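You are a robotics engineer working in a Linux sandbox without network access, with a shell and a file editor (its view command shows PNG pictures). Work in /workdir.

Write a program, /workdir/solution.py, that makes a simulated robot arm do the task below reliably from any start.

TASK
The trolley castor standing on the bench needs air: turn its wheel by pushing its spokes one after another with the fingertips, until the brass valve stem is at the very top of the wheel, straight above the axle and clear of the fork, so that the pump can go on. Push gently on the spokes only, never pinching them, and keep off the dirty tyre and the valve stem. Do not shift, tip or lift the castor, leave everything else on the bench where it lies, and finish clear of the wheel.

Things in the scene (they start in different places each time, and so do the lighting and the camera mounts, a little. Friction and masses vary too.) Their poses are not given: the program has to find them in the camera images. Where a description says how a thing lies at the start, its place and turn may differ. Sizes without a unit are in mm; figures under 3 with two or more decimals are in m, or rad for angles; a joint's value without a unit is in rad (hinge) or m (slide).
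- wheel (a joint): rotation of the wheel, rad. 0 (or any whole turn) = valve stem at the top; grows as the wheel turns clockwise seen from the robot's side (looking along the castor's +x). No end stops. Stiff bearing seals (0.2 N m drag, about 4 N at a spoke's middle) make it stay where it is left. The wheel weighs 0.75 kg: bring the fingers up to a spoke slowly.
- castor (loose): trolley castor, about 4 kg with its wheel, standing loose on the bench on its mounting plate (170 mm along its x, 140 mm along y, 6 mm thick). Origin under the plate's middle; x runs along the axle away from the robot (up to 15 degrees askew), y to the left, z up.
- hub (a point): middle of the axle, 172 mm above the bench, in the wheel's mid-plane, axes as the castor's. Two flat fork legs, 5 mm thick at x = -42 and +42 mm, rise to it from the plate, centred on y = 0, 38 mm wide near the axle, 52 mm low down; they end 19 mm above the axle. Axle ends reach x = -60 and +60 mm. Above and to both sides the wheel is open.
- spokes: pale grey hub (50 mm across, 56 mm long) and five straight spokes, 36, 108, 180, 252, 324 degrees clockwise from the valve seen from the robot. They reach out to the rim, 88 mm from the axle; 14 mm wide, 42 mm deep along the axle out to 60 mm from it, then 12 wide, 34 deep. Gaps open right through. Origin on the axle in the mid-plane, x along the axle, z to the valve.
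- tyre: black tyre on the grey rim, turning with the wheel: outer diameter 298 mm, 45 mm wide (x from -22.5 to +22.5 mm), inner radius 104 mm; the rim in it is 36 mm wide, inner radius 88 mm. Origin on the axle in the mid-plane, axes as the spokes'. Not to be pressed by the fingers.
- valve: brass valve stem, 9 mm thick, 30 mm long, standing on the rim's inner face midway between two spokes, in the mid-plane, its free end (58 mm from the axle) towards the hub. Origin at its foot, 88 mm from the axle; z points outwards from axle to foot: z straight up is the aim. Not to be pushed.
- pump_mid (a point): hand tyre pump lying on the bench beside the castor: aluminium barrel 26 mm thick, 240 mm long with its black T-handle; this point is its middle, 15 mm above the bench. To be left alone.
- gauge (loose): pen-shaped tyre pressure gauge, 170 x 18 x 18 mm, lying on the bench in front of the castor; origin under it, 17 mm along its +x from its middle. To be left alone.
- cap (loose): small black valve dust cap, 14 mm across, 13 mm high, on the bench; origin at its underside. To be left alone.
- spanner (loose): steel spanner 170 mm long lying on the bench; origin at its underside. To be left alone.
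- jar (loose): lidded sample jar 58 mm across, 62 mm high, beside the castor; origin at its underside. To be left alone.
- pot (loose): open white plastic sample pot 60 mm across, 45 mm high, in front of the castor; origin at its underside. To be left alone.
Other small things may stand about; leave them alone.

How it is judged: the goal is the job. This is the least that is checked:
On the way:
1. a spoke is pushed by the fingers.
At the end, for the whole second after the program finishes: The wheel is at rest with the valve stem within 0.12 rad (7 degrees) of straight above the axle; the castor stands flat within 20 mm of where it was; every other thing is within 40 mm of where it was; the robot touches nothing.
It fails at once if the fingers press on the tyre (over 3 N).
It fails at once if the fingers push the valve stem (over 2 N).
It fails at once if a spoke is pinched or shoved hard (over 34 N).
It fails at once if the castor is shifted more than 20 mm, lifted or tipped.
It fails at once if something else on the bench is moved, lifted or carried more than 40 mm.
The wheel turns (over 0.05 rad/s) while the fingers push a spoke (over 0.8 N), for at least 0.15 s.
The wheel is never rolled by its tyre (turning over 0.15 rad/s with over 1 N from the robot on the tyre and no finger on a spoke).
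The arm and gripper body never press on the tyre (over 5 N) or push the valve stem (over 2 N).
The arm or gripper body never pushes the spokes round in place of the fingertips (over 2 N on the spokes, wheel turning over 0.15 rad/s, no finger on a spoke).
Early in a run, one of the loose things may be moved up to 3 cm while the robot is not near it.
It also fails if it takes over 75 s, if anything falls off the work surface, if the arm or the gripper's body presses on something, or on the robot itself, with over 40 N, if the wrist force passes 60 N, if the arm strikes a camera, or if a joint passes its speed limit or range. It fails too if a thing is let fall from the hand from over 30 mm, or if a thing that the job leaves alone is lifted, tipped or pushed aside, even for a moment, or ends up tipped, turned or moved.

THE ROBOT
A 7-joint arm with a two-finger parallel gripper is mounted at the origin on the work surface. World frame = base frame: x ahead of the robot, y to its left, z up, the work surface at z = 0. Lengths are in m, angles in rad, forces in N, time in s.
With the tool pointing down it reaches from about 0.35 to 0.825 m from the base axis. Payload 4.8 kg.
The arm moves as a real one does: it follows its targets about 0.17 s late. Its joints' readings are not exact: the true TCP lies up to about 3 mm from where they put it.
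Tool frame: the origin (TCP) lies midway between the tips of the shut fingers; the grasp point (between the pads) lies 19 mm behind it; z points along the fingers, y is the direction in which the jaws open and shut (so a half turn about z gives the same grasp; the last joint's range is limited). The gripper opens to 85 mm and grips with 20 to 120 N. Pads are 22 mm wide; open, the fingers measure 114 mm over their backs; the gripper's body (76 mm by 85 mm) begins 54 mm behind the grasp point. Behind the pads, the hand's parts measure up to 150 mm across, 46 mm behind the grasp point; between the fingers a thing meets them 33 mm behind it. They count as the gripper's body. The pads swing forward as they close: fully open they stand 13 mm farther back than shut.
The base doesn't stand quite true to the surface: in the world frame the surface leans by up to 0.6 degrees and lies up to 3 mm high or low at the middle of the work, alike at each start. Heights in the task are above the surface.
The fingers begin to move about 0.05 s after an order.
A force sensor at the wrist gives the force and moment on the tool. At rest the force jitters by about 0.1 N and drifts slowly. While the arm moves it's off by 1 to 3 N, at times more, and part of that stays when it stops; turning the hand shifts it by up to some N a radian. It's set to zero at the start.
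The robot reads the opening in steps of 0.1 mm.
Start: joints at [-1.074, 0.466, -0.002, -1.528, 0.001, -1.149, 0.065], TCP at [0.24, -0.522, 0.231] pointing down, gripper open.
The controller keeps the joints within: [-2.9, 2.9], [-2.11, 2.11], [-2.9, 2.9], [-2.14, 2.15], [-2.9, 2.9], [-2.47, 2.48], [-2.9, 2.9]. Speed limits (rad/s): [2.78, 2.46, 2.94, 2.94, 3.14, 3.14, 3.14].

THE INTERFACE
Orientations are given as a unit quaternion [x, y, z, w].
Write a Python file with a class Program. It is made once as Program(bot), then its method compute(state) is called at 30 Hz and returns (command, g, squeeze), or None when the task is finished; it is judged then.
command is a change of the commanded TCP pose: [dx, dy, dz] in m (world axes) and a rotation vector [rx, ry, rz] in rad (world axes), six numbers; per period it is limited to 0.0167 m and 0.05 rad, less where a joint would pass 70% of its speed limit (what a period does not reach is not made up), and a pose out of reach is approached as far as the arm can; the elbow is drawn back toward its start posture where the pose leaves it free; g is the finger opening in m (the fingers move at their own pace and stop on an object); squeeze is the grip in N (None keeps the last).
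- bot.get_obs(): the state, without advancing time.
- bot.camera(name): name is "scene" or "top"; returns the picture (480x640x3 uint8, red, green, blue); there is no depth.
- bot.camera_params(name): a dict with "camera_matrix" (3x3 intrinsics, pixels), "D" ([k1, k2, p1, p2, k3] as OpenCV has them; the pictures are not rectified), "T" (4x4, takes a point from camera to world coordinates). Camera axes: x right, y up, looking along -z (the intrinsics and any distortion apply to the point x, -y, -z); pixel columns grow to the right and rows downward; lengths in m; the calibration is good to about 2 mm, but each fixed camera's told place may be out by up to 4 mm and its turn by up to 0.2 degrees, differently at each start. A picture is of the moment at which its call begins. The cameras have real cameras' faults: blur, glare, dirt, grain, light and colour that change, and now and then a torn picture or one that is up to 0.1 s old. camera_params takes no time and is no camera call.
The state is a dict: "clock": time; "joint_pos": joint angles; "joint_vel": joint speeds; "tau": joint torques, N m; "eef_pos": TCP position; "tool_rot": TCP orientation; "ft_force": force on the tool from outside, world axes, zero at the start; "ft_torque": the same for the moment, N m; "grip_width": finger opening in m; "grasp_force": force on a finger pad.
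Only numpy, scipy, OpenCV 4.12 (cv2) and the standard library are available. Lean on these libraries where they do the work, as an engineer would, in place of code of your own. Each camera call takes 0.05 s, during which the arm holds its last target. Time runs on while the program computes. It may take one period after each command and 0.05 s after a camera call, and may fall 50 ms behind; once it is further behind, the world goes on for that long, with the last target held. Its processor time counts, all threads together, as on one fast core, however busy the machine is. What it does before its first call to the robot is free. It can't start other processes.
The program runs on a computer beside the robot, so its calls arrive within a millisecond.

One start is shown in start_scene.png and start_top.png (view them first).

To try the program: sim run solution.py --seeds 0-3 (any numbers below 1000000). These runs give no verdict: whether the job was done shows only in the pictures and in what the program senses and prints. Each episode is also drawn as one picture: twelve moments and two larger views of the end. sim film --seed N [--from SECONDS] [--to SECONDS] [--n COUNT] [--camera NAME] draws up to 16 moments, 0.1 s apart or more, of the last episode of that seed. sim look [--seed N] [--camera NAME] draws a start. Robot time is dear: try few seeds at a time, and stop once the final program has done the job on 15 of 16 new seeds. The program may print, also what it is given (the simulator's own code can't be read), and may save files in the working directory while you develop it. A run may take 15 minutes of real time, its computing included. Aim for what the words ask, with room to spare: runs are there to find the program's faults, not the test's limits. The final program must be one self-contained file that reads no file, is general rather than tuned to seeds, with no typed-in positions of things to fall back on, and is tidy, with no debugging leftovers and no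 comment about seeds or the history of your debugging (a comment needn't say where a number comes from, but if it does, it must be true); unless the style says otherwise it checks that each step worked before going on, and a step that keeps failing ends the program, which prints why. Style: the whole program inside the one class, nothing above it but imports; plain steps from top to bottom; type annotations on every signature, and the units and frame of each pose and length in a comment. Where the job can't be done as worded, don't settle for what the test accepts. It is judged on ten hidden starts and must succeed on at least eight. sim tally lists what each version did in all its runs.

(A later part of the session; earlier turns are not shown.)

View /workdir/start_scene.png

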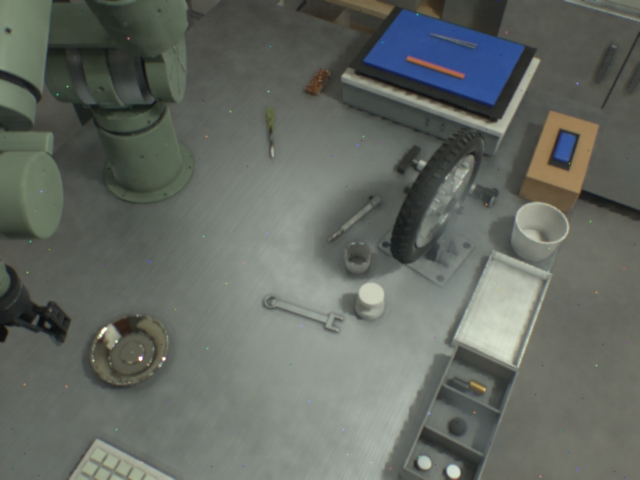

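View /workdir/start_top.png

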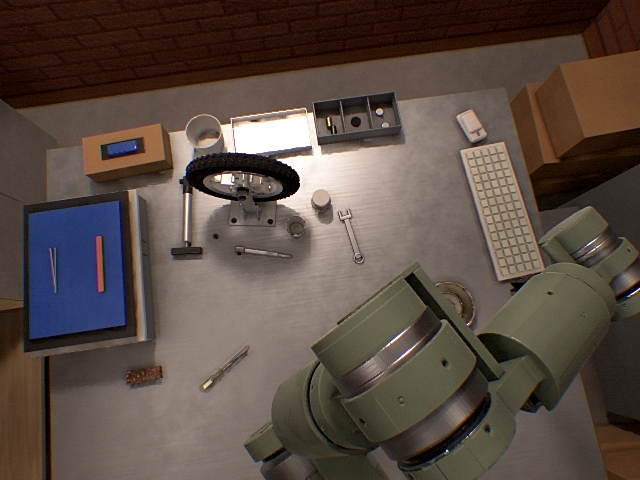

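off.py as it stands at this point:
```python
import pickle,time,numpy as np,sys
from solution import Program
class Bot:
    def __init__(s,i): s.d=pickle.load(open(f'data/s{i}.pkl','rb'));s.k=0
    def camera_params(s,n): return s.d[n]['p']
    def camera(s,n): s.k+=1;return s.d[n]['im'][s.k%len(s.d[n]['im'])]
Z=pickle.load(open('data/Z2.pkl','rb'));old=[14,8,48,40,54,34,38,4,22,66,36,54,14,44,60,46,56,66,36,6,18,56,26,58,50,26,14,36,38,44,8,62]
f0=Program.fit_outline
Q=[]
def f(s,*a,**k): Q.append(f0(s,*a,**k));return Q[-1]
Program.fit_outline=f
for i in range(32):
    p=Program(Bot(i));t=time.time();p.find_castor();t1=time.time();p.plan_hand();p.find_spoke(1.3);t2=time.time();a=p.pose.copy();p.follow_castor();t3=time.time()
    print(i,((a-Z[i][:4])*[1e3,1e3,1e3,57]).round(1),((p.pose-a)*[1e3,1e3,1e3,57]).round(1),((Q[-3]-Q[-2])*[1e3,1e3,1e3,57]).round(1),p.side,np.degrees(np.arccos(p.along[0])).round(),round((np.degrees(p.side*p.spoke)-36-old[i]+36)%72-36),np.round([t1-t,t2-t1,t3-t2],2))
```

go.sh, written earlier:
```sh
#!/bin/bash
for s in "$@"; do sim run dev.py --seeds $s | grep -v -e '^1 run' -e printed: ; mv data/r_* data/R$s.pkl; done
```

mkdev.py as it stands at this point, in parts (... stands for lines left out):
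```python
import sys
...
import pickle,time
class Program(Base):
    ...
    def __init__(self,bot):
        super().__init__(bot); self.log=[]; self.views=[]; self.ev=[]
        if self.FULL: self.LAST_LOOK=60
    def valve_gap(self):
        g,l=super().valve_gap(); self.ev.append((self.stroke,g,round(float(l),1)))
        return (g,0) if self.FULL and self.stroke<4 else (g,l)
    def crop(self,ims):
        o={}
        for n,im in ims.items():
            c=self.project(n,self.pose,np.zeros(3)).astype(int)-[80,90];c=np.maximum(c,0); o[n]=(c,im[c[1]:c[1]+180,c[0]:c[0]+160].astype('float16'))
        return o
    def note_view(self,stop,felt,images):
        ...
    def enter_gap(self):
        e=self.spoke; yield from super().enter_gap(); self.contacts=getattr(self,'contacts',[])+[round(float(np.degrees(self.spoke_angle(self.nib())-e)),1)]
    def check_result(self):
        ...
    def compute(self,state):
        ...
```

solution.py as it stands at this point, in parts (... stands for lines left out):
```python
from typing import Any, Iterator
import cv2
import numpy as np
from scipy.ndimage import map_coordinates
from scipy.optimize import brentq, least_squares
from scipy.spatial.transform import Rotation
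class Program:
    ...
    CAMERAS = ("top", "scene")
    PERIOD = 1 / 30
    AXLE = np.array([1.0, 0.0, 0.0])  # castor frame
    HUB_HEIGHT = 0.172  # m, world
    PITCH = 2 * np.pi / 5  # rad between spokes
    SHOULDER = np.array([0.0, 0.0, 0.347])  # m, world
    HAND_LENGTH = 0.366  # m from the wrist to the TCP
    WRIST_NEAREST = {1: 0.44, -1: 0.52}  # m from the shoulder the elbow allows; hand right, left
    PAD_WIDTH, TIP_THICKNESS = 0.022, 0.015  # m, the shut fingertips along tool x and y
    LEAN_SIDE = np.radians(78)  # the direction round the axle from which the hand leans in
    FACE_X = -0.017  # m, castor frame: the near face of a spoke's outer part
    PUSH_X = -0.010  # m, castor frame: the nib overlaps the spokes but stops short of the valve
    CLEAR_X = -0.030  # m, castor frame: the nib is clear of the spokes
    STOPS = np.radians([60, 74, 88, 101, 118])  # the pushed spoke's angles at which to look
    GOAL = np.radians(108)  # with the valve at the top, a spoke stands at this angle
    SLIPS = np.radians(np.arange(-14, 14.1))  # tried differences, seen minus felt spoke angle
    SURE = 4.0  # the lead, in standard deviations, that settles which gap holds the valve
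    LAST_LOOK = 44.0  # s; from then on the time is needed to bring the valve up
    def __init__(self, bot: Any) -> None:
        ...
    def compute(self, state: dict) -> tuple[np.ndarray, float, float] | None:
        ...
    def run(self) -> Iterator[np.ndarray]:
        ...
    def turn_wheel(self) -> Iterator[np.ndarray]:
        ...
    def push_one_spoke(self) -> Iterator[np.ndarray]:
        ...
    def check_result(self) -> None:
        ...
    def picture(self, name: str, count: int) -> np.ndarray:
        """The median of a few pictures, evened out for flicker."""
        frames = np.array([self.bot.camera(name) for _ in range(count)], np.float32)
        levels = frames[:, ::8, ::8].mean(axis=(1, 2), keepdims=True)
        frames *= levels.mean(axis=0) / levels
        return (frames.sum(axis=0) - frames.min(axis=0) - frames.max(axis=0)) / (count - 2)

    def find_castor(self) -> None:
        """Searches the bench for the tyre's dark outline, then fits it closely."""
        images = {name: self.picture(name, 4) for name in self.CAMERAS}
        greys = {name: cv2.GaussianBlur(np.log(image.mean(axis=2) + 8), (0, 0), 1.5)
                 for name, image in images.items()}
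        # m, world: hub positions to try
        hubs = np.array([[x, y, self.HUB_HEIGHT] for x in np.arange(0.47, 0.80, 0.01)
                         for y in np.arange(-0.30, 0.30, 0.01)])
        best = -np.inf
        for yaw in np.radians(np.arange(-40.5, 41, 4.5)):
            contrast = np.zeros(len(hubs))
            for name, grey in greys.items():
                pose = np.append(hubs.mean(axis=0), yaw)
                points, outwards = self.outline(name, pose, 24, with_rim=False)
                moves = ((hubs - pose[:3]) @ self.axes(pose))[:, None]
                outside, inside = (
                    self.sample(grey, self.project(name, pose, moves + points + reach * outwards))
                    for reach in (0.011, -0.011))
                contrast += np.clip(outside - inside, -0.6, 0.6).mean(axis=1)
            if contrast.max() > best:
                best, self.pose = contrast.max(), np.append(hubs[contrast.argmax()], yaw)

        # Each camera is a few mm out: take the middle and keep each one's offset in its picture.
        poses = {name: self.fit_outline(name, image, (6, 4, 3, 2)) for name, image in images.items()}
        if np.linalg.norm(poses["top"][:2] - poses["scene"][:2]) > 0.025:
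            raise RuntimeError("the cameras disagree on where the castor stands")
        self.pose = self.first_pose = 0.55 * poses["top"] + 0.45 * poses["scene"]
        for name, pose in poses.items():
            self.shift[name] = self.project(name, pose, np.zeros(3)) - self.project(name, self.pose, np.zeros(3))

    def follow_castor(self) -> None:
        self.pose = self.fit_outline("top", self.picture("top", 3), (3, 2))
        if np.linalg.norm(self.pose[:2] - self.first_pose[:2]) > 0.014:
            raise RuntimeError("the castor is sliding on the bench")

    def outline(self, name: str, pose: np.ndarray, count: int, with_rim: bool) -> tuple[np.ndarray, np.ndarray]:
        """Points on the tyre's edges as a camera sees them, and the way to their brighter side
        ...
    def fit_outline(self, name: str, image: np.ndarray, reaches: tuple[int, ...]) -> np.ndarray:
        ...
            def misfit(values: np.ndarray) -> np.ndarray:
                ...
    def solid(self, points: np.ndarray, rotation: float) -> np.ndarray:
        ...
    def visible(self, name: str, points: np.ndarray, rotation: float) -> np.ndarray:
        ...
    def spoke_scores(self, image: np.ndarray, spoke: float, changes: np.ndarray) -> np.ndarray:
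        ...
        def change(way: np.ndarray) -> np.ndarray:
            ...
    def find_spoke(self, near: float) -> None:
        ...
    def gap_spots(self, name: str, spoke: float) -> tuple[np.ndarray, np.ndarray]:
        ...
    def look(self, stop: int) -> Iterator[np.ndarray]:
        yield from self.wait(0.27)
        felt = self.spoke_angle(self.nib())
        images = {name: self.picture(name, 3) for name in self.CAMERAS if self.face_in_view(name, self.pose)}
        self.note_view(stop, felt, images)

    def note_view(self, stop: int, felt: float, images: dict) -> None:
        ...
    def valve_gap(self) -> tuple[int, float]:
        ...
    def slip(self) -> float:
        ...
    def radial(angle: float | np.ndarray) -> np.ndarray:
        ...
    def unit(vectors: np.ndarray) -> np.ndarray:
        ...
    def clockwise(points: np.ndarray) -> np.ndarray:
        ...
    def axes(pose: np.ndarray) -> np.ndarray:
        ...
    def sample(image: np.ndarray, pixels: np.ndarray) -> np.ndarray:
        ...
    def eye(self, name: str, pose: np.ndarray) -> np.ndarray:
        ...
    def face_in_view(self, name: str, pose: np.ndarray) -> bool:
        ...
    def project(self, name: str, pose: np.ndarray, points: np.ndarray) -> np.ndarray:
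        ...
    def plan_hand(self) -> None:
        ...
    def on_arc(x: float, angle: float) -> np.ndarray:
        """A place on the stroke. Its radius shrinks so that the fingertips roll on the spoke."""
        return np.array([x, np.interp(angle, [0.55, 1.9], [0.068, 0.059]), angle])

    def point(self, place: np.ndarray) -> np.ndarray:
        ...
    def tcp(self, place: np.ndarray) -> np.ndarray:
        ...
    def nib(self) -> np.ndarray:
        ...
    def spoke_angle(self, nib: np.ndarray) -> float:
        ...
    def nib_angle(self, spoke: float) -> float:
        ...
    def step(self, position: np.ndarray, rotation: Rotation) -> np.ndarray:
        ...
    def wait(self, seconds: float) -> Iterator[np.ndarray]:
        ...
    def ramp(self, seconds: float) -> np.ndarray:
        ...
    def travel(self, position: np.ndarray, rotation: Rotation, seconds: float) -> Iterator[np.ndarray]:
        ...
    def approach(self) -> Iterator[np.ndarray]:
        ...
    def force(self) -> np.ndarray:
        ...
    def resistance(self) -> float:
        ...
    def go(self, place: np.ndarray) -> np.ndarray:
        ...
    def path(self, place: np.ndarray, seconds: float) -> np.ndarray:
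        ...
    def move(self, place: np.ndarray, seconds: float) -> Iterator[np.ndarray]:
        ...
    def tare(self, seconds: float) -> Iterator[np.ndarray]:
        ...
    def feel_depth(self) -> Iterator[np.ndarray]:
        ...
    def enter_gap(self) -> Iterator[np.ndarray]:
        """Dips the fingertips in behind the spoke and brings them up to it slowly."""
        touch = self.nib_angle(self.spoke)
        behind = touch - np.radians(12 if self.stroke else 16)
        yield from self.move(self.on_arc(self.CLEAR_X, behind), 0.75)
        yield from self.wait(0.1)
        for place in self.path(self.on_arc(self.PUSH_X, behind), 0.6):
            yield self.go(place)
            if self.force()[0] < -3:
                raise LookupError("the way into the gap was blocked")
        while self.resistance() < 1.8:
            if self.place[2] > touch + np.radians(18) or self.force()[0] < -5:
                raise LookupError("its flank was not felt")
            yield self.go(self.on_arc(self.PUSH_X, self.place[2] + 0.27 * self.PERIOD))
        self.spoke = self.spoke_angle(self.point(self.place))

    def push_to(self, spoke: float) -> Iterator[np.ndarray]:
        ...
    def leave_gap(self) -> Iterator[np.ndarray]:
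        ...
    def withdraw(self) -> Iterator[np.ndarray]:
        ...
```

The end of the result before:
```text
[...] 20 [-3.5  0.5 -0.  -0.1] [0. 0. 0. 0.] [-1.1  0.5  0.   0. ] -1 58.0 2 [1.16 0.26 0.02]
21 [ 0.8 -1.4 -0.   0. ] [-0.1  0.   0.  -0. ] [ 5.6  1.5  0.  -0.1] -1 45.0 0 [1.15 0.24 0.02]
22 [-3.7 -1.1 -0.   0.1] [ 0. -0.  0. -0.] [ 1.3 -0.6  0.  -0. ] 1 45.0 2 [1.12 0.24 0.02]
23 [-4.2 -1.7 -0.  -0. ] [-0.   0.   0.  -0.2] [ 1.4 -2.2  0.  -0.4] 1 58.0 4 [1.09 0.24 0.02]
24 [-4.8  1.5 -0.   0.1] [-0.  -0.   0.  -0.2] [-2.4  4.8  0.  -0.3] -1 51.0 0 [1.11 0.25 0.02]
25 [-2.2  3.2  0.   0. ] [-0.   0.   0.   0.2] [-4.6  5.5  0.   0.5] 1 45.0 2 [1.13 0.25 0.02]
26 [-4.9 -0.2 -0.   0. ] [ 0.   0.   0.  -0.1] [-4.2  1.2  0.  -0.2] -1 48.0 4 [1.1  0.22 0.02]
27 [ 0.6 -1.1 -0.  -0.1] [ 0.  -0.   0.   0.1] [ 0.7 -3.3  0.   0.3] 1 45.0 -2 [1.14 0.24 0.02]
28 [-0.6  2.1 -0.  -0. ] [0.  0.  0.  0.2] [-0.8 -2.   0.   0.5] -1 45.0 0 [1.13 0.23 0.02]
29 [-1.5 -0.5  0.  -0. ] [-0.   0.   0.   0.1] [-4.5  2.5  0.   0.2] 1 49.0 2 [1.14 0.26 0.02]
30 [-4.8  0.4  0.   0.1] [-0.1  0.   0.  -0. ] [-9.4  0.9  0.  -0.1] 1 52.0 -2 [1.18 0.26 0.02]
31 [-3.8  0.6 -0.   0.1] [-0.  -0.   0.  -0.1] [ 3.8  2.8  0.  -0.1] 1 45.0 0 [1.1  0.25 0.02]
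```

```bash
cd /workdir; python3 - <<'E'
s=open('solution.py').read()
a=s.index("        # Each camera is a few mm out");b=s.index("    def follow_castor(")
s=s[:a]+'''        # Each camera is a few mm out: take the middle and keep each one's offset in its picture.
        self.pose = top = self.fit_outline("top", images["top"], (6, 4, 3, 2, 2))
        scene = self.fit_outline("scene", images["scene"], (6, 4, 3, 2))
        if np.linalg.norm(top[:2] - scene[:2]) > 0.02 or abs(top[3] - scene[3]) > 0.035:
            scene = top  # the scene camera, which may see the tyre against shadow, is the weaker
        self.pose = self.first_pose = np.append(0.55 * top[:3] + 0.45 * scene[:3], top[3])
        for name, pose in zip(self.CAMERAS, (top, scene)):
            self.shift[name] = self.project(name, pose, np.zeros(3)) - self.project(name, self.pose, np.zeros(3))

'''+s[b:]
open('solution.py','w').write(s)
E
python3 off.py | sed -n '15,18p'; python3 mkdev.py True; ./go.sh 25 4
```

```text
14 [-1.3 -1.9 -0.   0.1] [-0.  0.  0.  0.] [ 2.5 -1.1  0.  -0.1] 1 45.0 0 [1.22 0.28 0.02]
15 [-2.1  1.7 -0.   0.1] [-0.  0.  0.  0.] [-0.2  0.2  0.   0.2] -1 45.0 4 [1.27 0.27 0.02]
16 [-2.9 -0.9  0.   0.1] [ 0.  -0.1  0.   0. ] [-8.  -3.   0.   0.4] 1 52.0 -2 [1.24 0.28 0.02]
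17 [-2.3 -1.4  0.   0.1] [-0.   0.1  0.  -0.1] [-6.7  3.5  0.   0.2] 1 45.0 -4 [1.3  0.27 0.02]
seed 25: ran (74.84 s, 1.43 s of it while the program computed)
  peaks (forces smoothed over 0.04 s; joint_speed as a share of its limit): {'wrist_N': 11.09, 'joint_speed': 0.37}
    Unsure, the valve was hard to see: valve -1.2 degrees from the top by estimate; its gap led by 2.6 standard deviations.
    seen final -5.2
    pose [ 0.54  -0.054  0.172  0.143] side 1 lean 45.0 depthfix 3.5 moved [ 2.7 -2.   0.   2.8] slip 2.8 contacts [-4.5, -4.0, -3.3, -3.9, -4.0, -3.9, -4.0, -4.1, -4.0]
    [(0, 0, 0.0), (1, 1, 0.7), (2, 0, 0.4), (3, 4, 1.6), (4, 0, 2.2), (5, 1, 1.8), (6, 2, 2.5), (7, 3, 2.6), (8, 4, 2.6)]
seed 25 drawn, picture: /workdir/pics/film_39_25.png
seed 4: ran (61.46 s, 1.61 s of it while the program computed)
  peaks (forces smoothed over 0.04 s; joint_speed as a share of its limit): {'wrist_N': 13.12, 'joint_speed': 0.37}
    Done: valve -1.2 degrees from the top by estimate; its gap led by 7.6 standard deviations.
    seen final -5.2
    pose [0.683 0.069 0.172 0.195] side 1 lean 45.0 depthfix 4.0 moved [1.2 0.7 0.  0.8] slip 1.3 contacts [-2.1, -1.1, -2.9, -1.1, -1.0, -2.1, -2.2, -2.3]
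    [(0, 0, 0.0), (1, 3, 5.6), (2, 4, 6.2), (3, 0, 7.6), (4, 1, 7.6), (5, 2, 7.6), (6, 3, 7.6), (7, 4, 7.6)]
seed 4 drawn, picture: /workdir/pics/film_40_4.png
```

```bash
cd /workdir; cat > show2.py <<'E'
import sys,pickle,cv2,numpy as np
g=pickle.load(open(f'data/R{sys.argv[1]}.pkl','rb'));L=np.array(g['log']);t=L[:,0];t0=float(sys.argv[2]) if len(sys.argv)>2 else t[0]
im=np.full((800,1800,3),255,'uint8');m=(t>t0)&(t<t0+20)
def pl(y,y0,k,c): cv2.polylines(im,[np.c_[(t[m]-t0)*90,y0-k*y[m]].astype('int32')],False,c);cv2.line(im,(0,y0),(1800,y0),(200,200,200))
for j,c in enumerate([(0,0,255),(0,150,0),(255,0,0)]): pl(L[:,1+j],220,20,c)
pl(L[:,10],420,15,(0,0,0));pl(L[:,4]*1e3,430,6,(0,0,255));pl(L[:,7]*1e3,430,6,(150,150,255));pl(np.degrees(L[:,9]),790,1.6,(0,0,0));pl(np.degrees(abs(np.arctan2(L[:,5],L[:,6]))),790,1.6,(255,0,0));cv2.imwrite('pics/f.png',im)
F=np.linalg.norm(L[:,1:4],axis=1);print([(round(t[k],1),L[k,1:4].round(1).tolist(),round(np.degrees(L[k,9]))) for k in F.argsort()[::-1][:8]])
n=sys.argv[3] if len(sys.argv)>3 else 'top';V=[v for v in g['views'] if v['k']];V=V[:len(V)//5*5]
c0=V[0]['im'][n][0];A=np.array([np.roll(v['im'][n][1].astype('float32'),(v['im'][n][0]-c0)[::-1],(0,1)) for v in V]).reshape(-1,5,180,160,3)
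A=A[:,:,72:118,30:130] if n=='top' else A[:,:,30:150,40:120]
A=A/A.mean((2,3),keepdims=True);k=3.6 if n=='top' else 2.2
up=lambda a:cv2.resize(np.clip(a,0,255).astype('uint8')[...,::-1],None,fx=k,fy=k,interpolation=cv2.INTER_CUBIC)
D=A-np.median(A,0);D=np.array([[cv2.GaussianBlur(a,(0,0),1) for a in r] for r in D]);D0=D.mean(-1,keepdims=True)
o=[np.vstack([np.hstack([up(a) for a in r]) for r in B]) for B in (A*100,128+D0*300+(D-D0)*2000)]
cv2.imwrite('pics/a.png',np.vstack(o) if n=='top' else np.hstack(o))
E
python3 show2.py 4; cp pics/f.png pics/f2.png; python3 show2.py 25
```

View /workdir/pics/f2.png

View /workdir/pics/a.png

```text
[(np.float64(18.7), [-5.7, -6.4, 11.2], 47), (np.float64(18.7), [-7.3, -5.2, 10.1], 47), (np.float64(18.8), [-4.2, -6.3, 10.5], 47), (np.float64(18.9), [-3.6, -7.5, 9.3], 47), (np.float64(18.9), [-3.2, -7.4, 9.4], 47), (np.float64(26.5), [-6.7, -5.9, 8.2], 47), (np.float64(26.6), [-6.1, -6.3, 8.4], 47), (np.float64(26.5), [-6.9, -5.1, 8.5], 47)]
[(np.float64(69.5), [-6.1, -5.1, 8.5], 58), (np.float64(69.5), [-5.3, -5.1, 8.7], 60), (np.float64(69.6), [-5.5, -4.9, 8.3], 64), (np.float64(65.0), [-7.3, -2.7, 7.8], 56), (np.float64(69.6), [-4.9, -4.7, 8.3], 62), (np.float64(69.6), [-4.3, -5.3, 8.1], 66), (np.float64(69.5), [-6.1, -3.1, 7.6], 56), (np.float64(69.7), [-4.2, -4.4, 7.9], 68)]
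```

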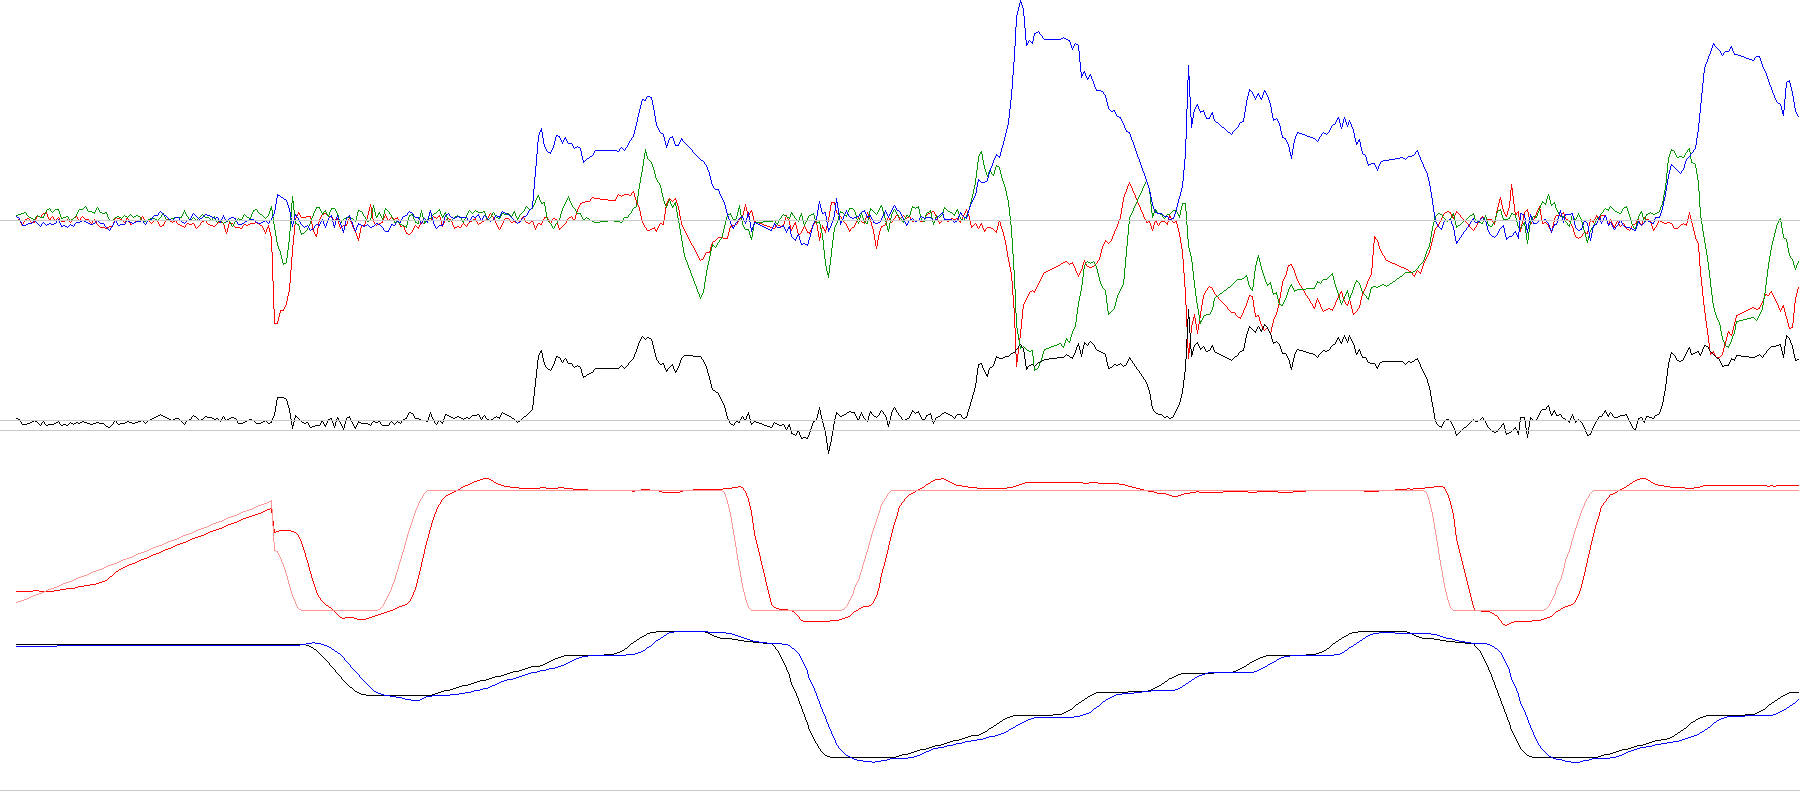

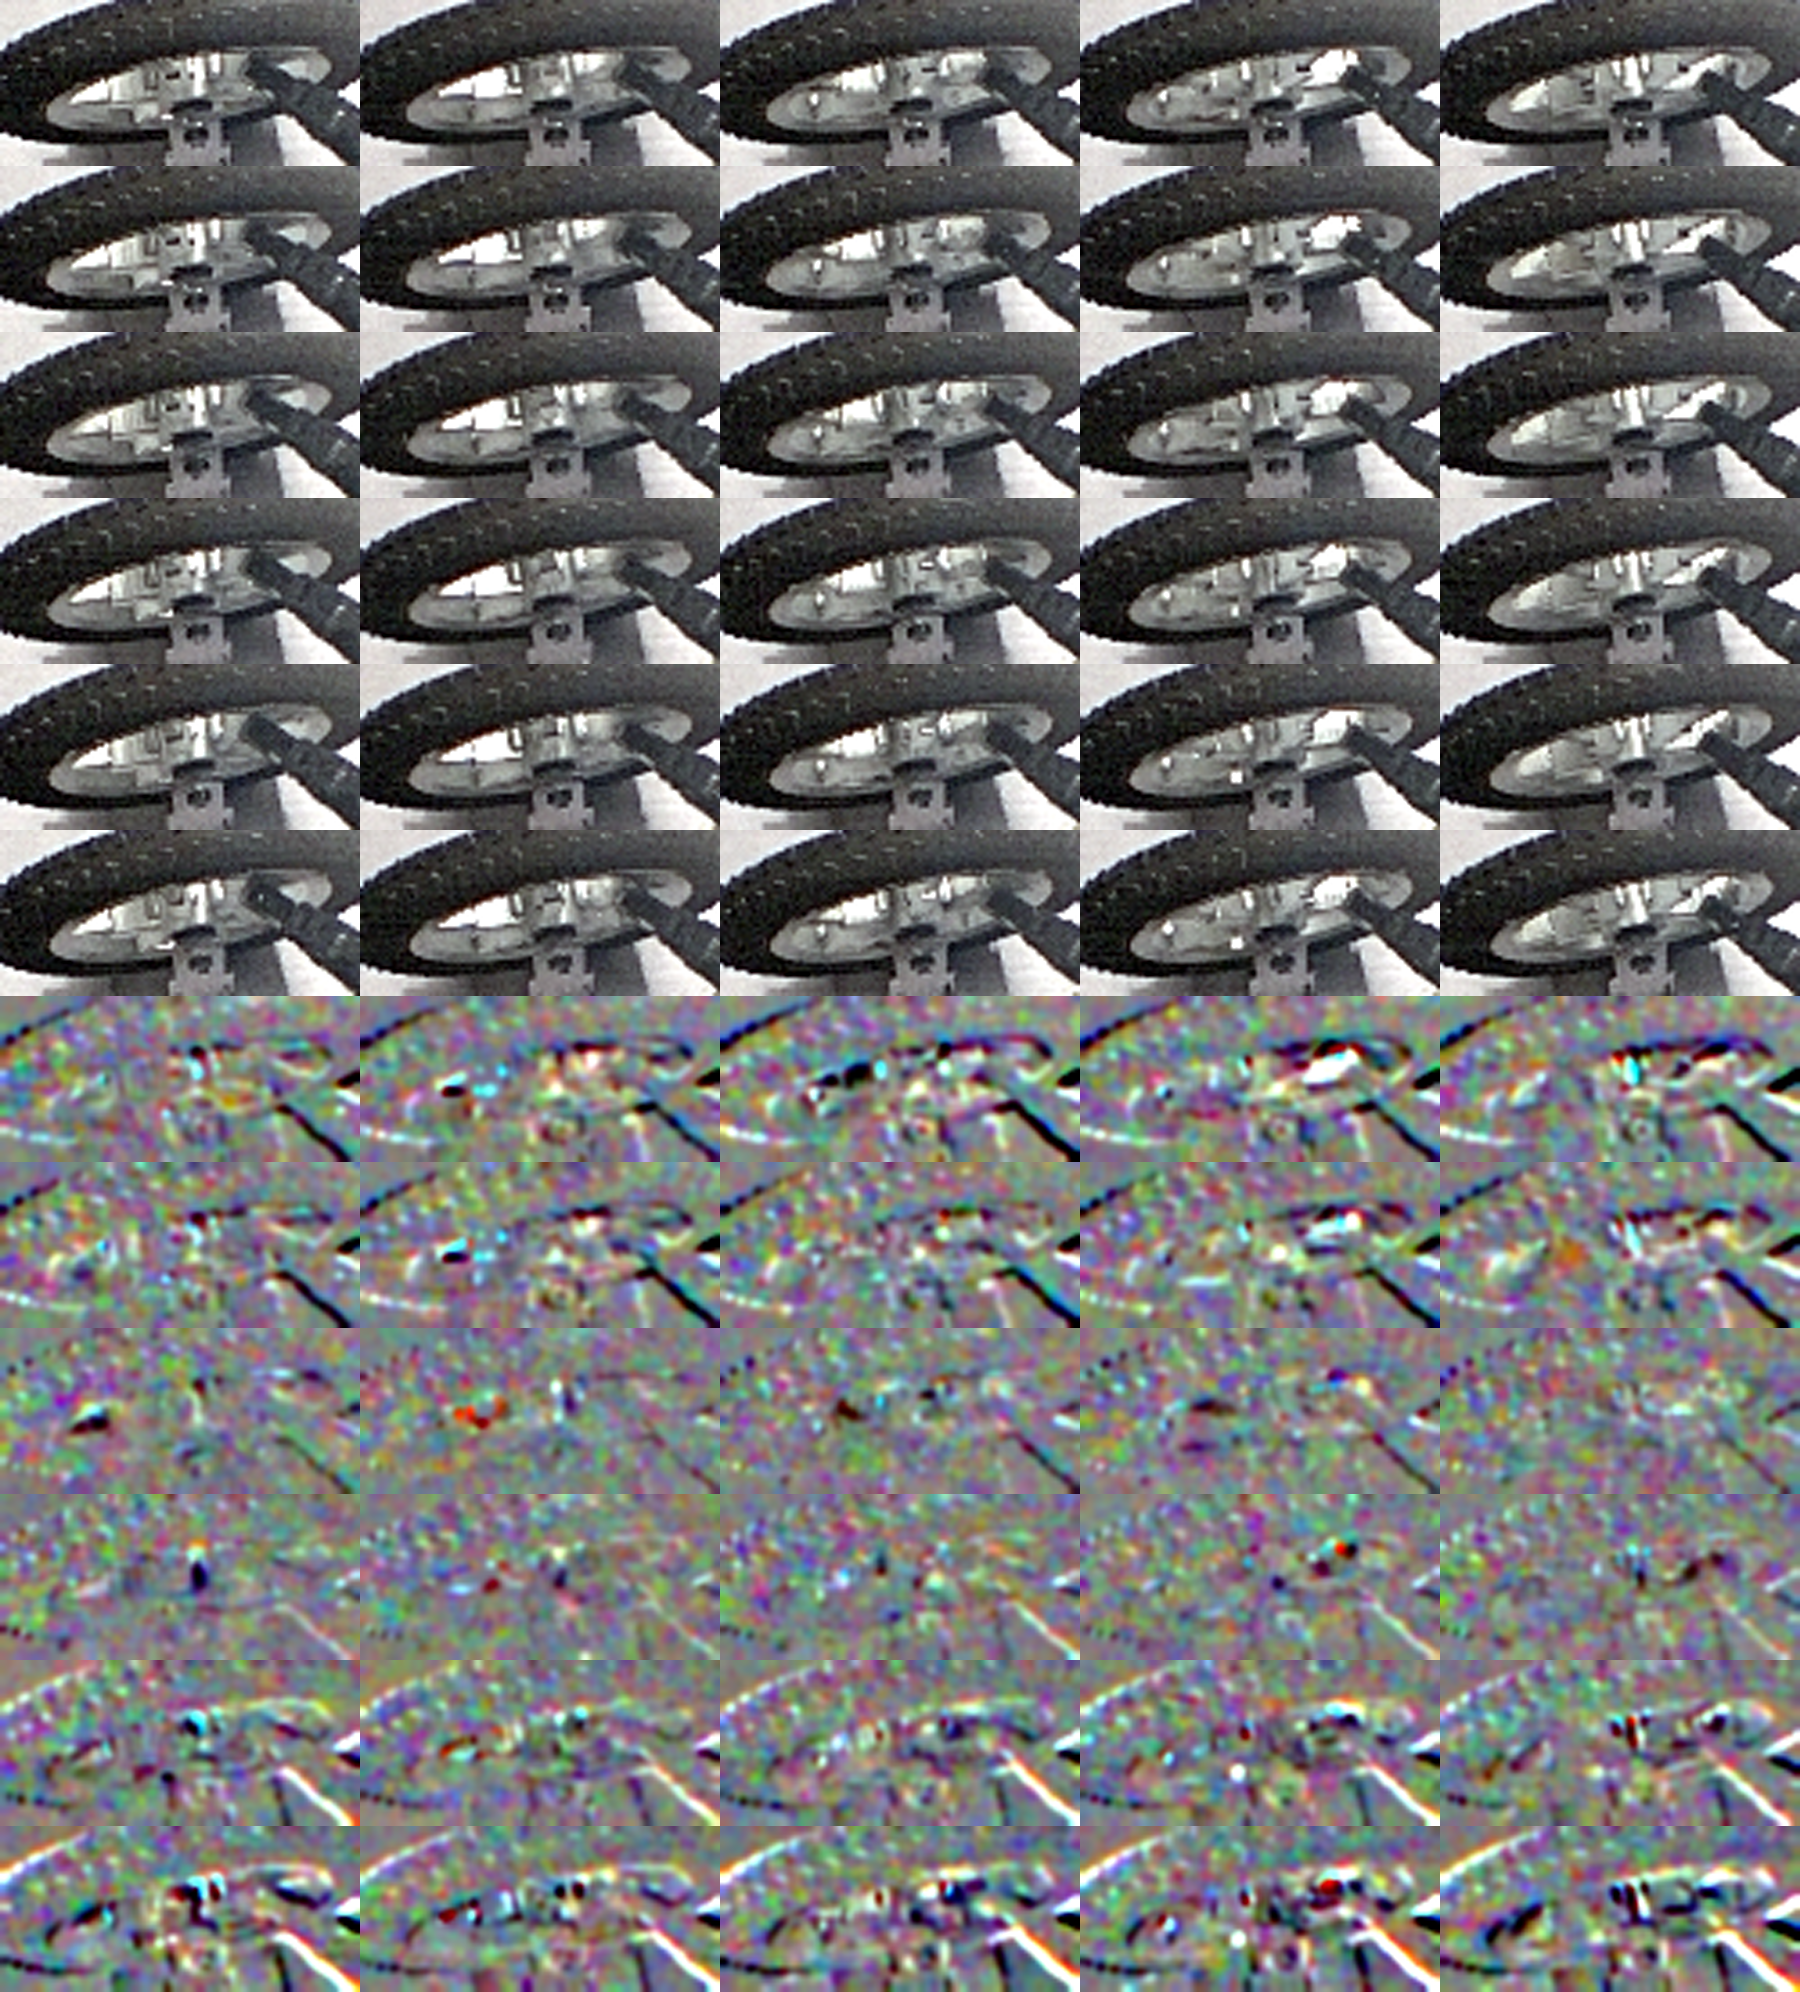

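```bash
cd /workdir; python3 - <<'E'
s=open('solution.py').read()
s=s.replace("[0.068, 0.059]","[0.056, 0.051]")
s=s.replace('''"""The median of a few pictures, evened out for flicker."""
        frames = np.array([self.bot.camera(name) for _ in range(count)], np.float32)
        levels = frames[:, ::8, ::8].mean(axis=(1, 2), keepdims=True)
        frames *= levels.mean(axis=0) / levels
        return (frames.sum(axis=0) - frames.min(axis=0) - frames.max(axis=0)) / (count - 2)''','''"""The mean of a few pictures."""
        return np.mean([self.bot.camera(name) for _ in range(count)], axis=0, dtype=np.float32)''')
s=s.replace("for name in self.CAMERAS if self.face_in_view(name, self.pose)}","for name in self.CAMERAS if abs(self.eye(name, self.pose)[0]) > 0.08}")
s=s.replace("12 if self.stroke else 16","13 if self.stroke else 17").replace("self.place[2] + 0.27 *","self.place[2] + 0.33 *")
open('solution.py','w').write(s)
s=open('mkdev.py').read()
s=s.replace("if self.FULL and self.stroke<4","if self.FULL").replace("self.LAST_LOOK=60","self.LAST_LOOK=70")
s=s.replace("        e=self.spoke;","        if self.FULL and self.stroke>5: raise RuntimeError('enough')\n        e=self.spoke;")
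s=s.replace("    def crop(","""    def picture(self,n,c):
        f=np.array([self.bot.camera(n) for _ in range(c)]); self.raw=getattr(self,'raw',{}); self.raw[n]=f; return f.mean(0,dtype='float32')
    def crop(""").replace("astype('float16'))","astype('float16'),self.raw[n][:,c[1]:c[1]+180,c[0]:c[0]+160].copy())")
open('mkdev.py','w').write(s)
E
python3 mkdev.py True; ./go.sh 25 16; python3 show2.py 16; python3 show2.py 25
```

View /workdir/pics/f.png

```text
seed 25: ran (62.13 s, 1.62 s of it while the program computed)
  peaks (forces smoothed over 0.04 s; joint_speed as a share of its limit): {'wrist_N': 7.08, 'joint_speed': 0.37}
    Stopped: enough.
    pose [ 0.54  -0.054  0.172  0.143] side 1 lean 45.0 depthfix 3.6 moved [ 3.3 -5.1  0.   3.7] slip 4.7 contacts [-4.8, -5.7, -6.0, -6.0, -5.1, -4.4]
    [(0, 0, 0.0), (1, 2, 0.8), (2, 3, 0.8), (3, 4, 0.0), (4, 0, 0.5), (5, 1, 0.6)]
seed 25 drawn, picture: /workdir/pics/film_41_25.png
seed 16: ran (60.08 s, 1.68 s of it while the program computed)
  peaks (forces smoothed over 0.04 s; joint_speed as a share of its limit): {'wrist_N': 6.88, 'joint_speed': 0.38}
    Stopped: enough.
    pose [0.547 0.05  0.172 0.163] side 1 lean 52.0 depthfix 1.8 moved [ 0.2 -0.   0.   0.1] slip 6.7 contacts [-1.2, -4.8, -5.3, -5.1, -5.1, -5.1]
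    [(0, 0, 0.0), (1, 3, 0.4), (2, 4, 0.6), (3, 0, 1.9), (4, 1, 1.3), (5, 2, 1.3)]
seed 16 drawn, picture: /workdir/pics/film_42_16.png
[(np.float64(22.4), [-3.3, 4.0, 5.5], 96), (np.float64(22.5), [-3.5, 3.4, 5.6], 97), (np.float64(22.2), [-3.8, 3.5, 5.0], 89), (np.float64(22.5), [-3.0, 3.3, 5.5], 97), (np.float64(26.1), [-1.1, 7.0, 0.8], 38), (np.float64(22.4), [-2.9, 3.7, 5.3], 95), (np.float64(22.4), [-2.4, 4.1, 5.2], 94), (np.float64(26.2), [-1.1, 6.9, 0.6], 39)]
[(np.float64(38.8), [-3.9, 5.5, 3.7], 70), (np.float64(36.9), [-5.9, 0.9, 4.1], 42), (np.float64(36.9), [-5.8, 0.6, 4.1], 42), (np.float64(31.5), [-5.7, -1.2, 4.0], 75), (np.float64(37.6), [-1.4, 6.4, 2.5], 54), (np.float64(44.7), [-2.3, 6.6, 0.0], 38), (np.float64(28.6), [-5.7, 1.9, 3.5], 42), (np.float64(36.8), [-5.5, 1.9, 3.7], 42)]
```

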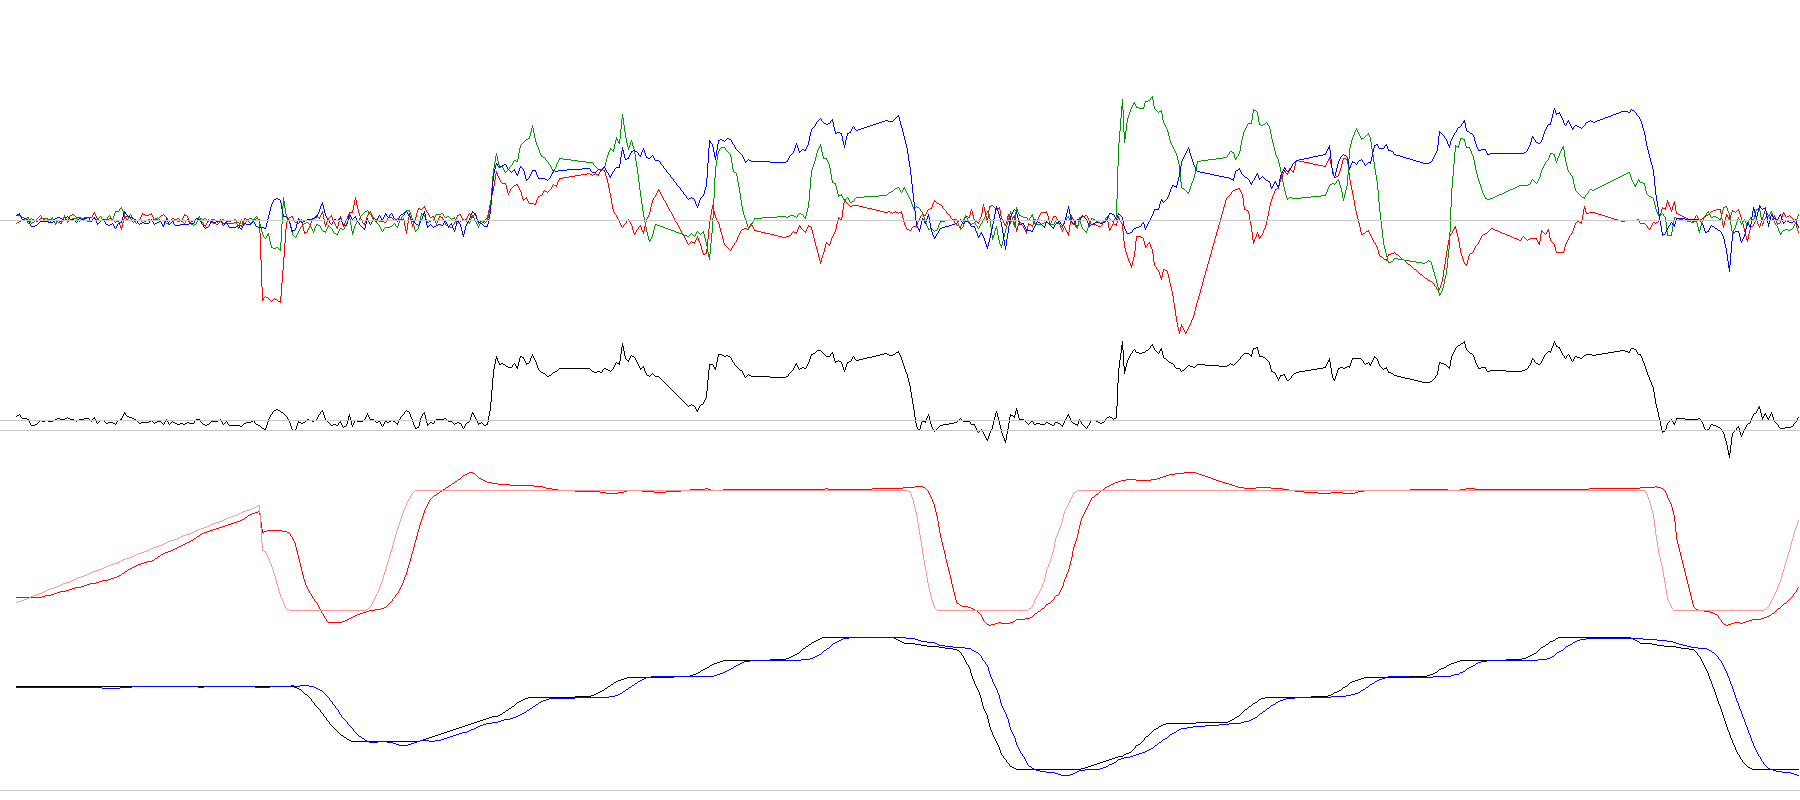

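```bash
cd /workdir; python3 show2.py 16 >/dev/null; cp pics/a.png pics/a16.png; python3 show2.py 16 10 scene >/dev/null; cp pics/a.png pics/a16s.png;  python3 show2.py 25 10 scene >/dev/null
```

View /workdir/pics/a16.png

View /workdir/pics/a.png

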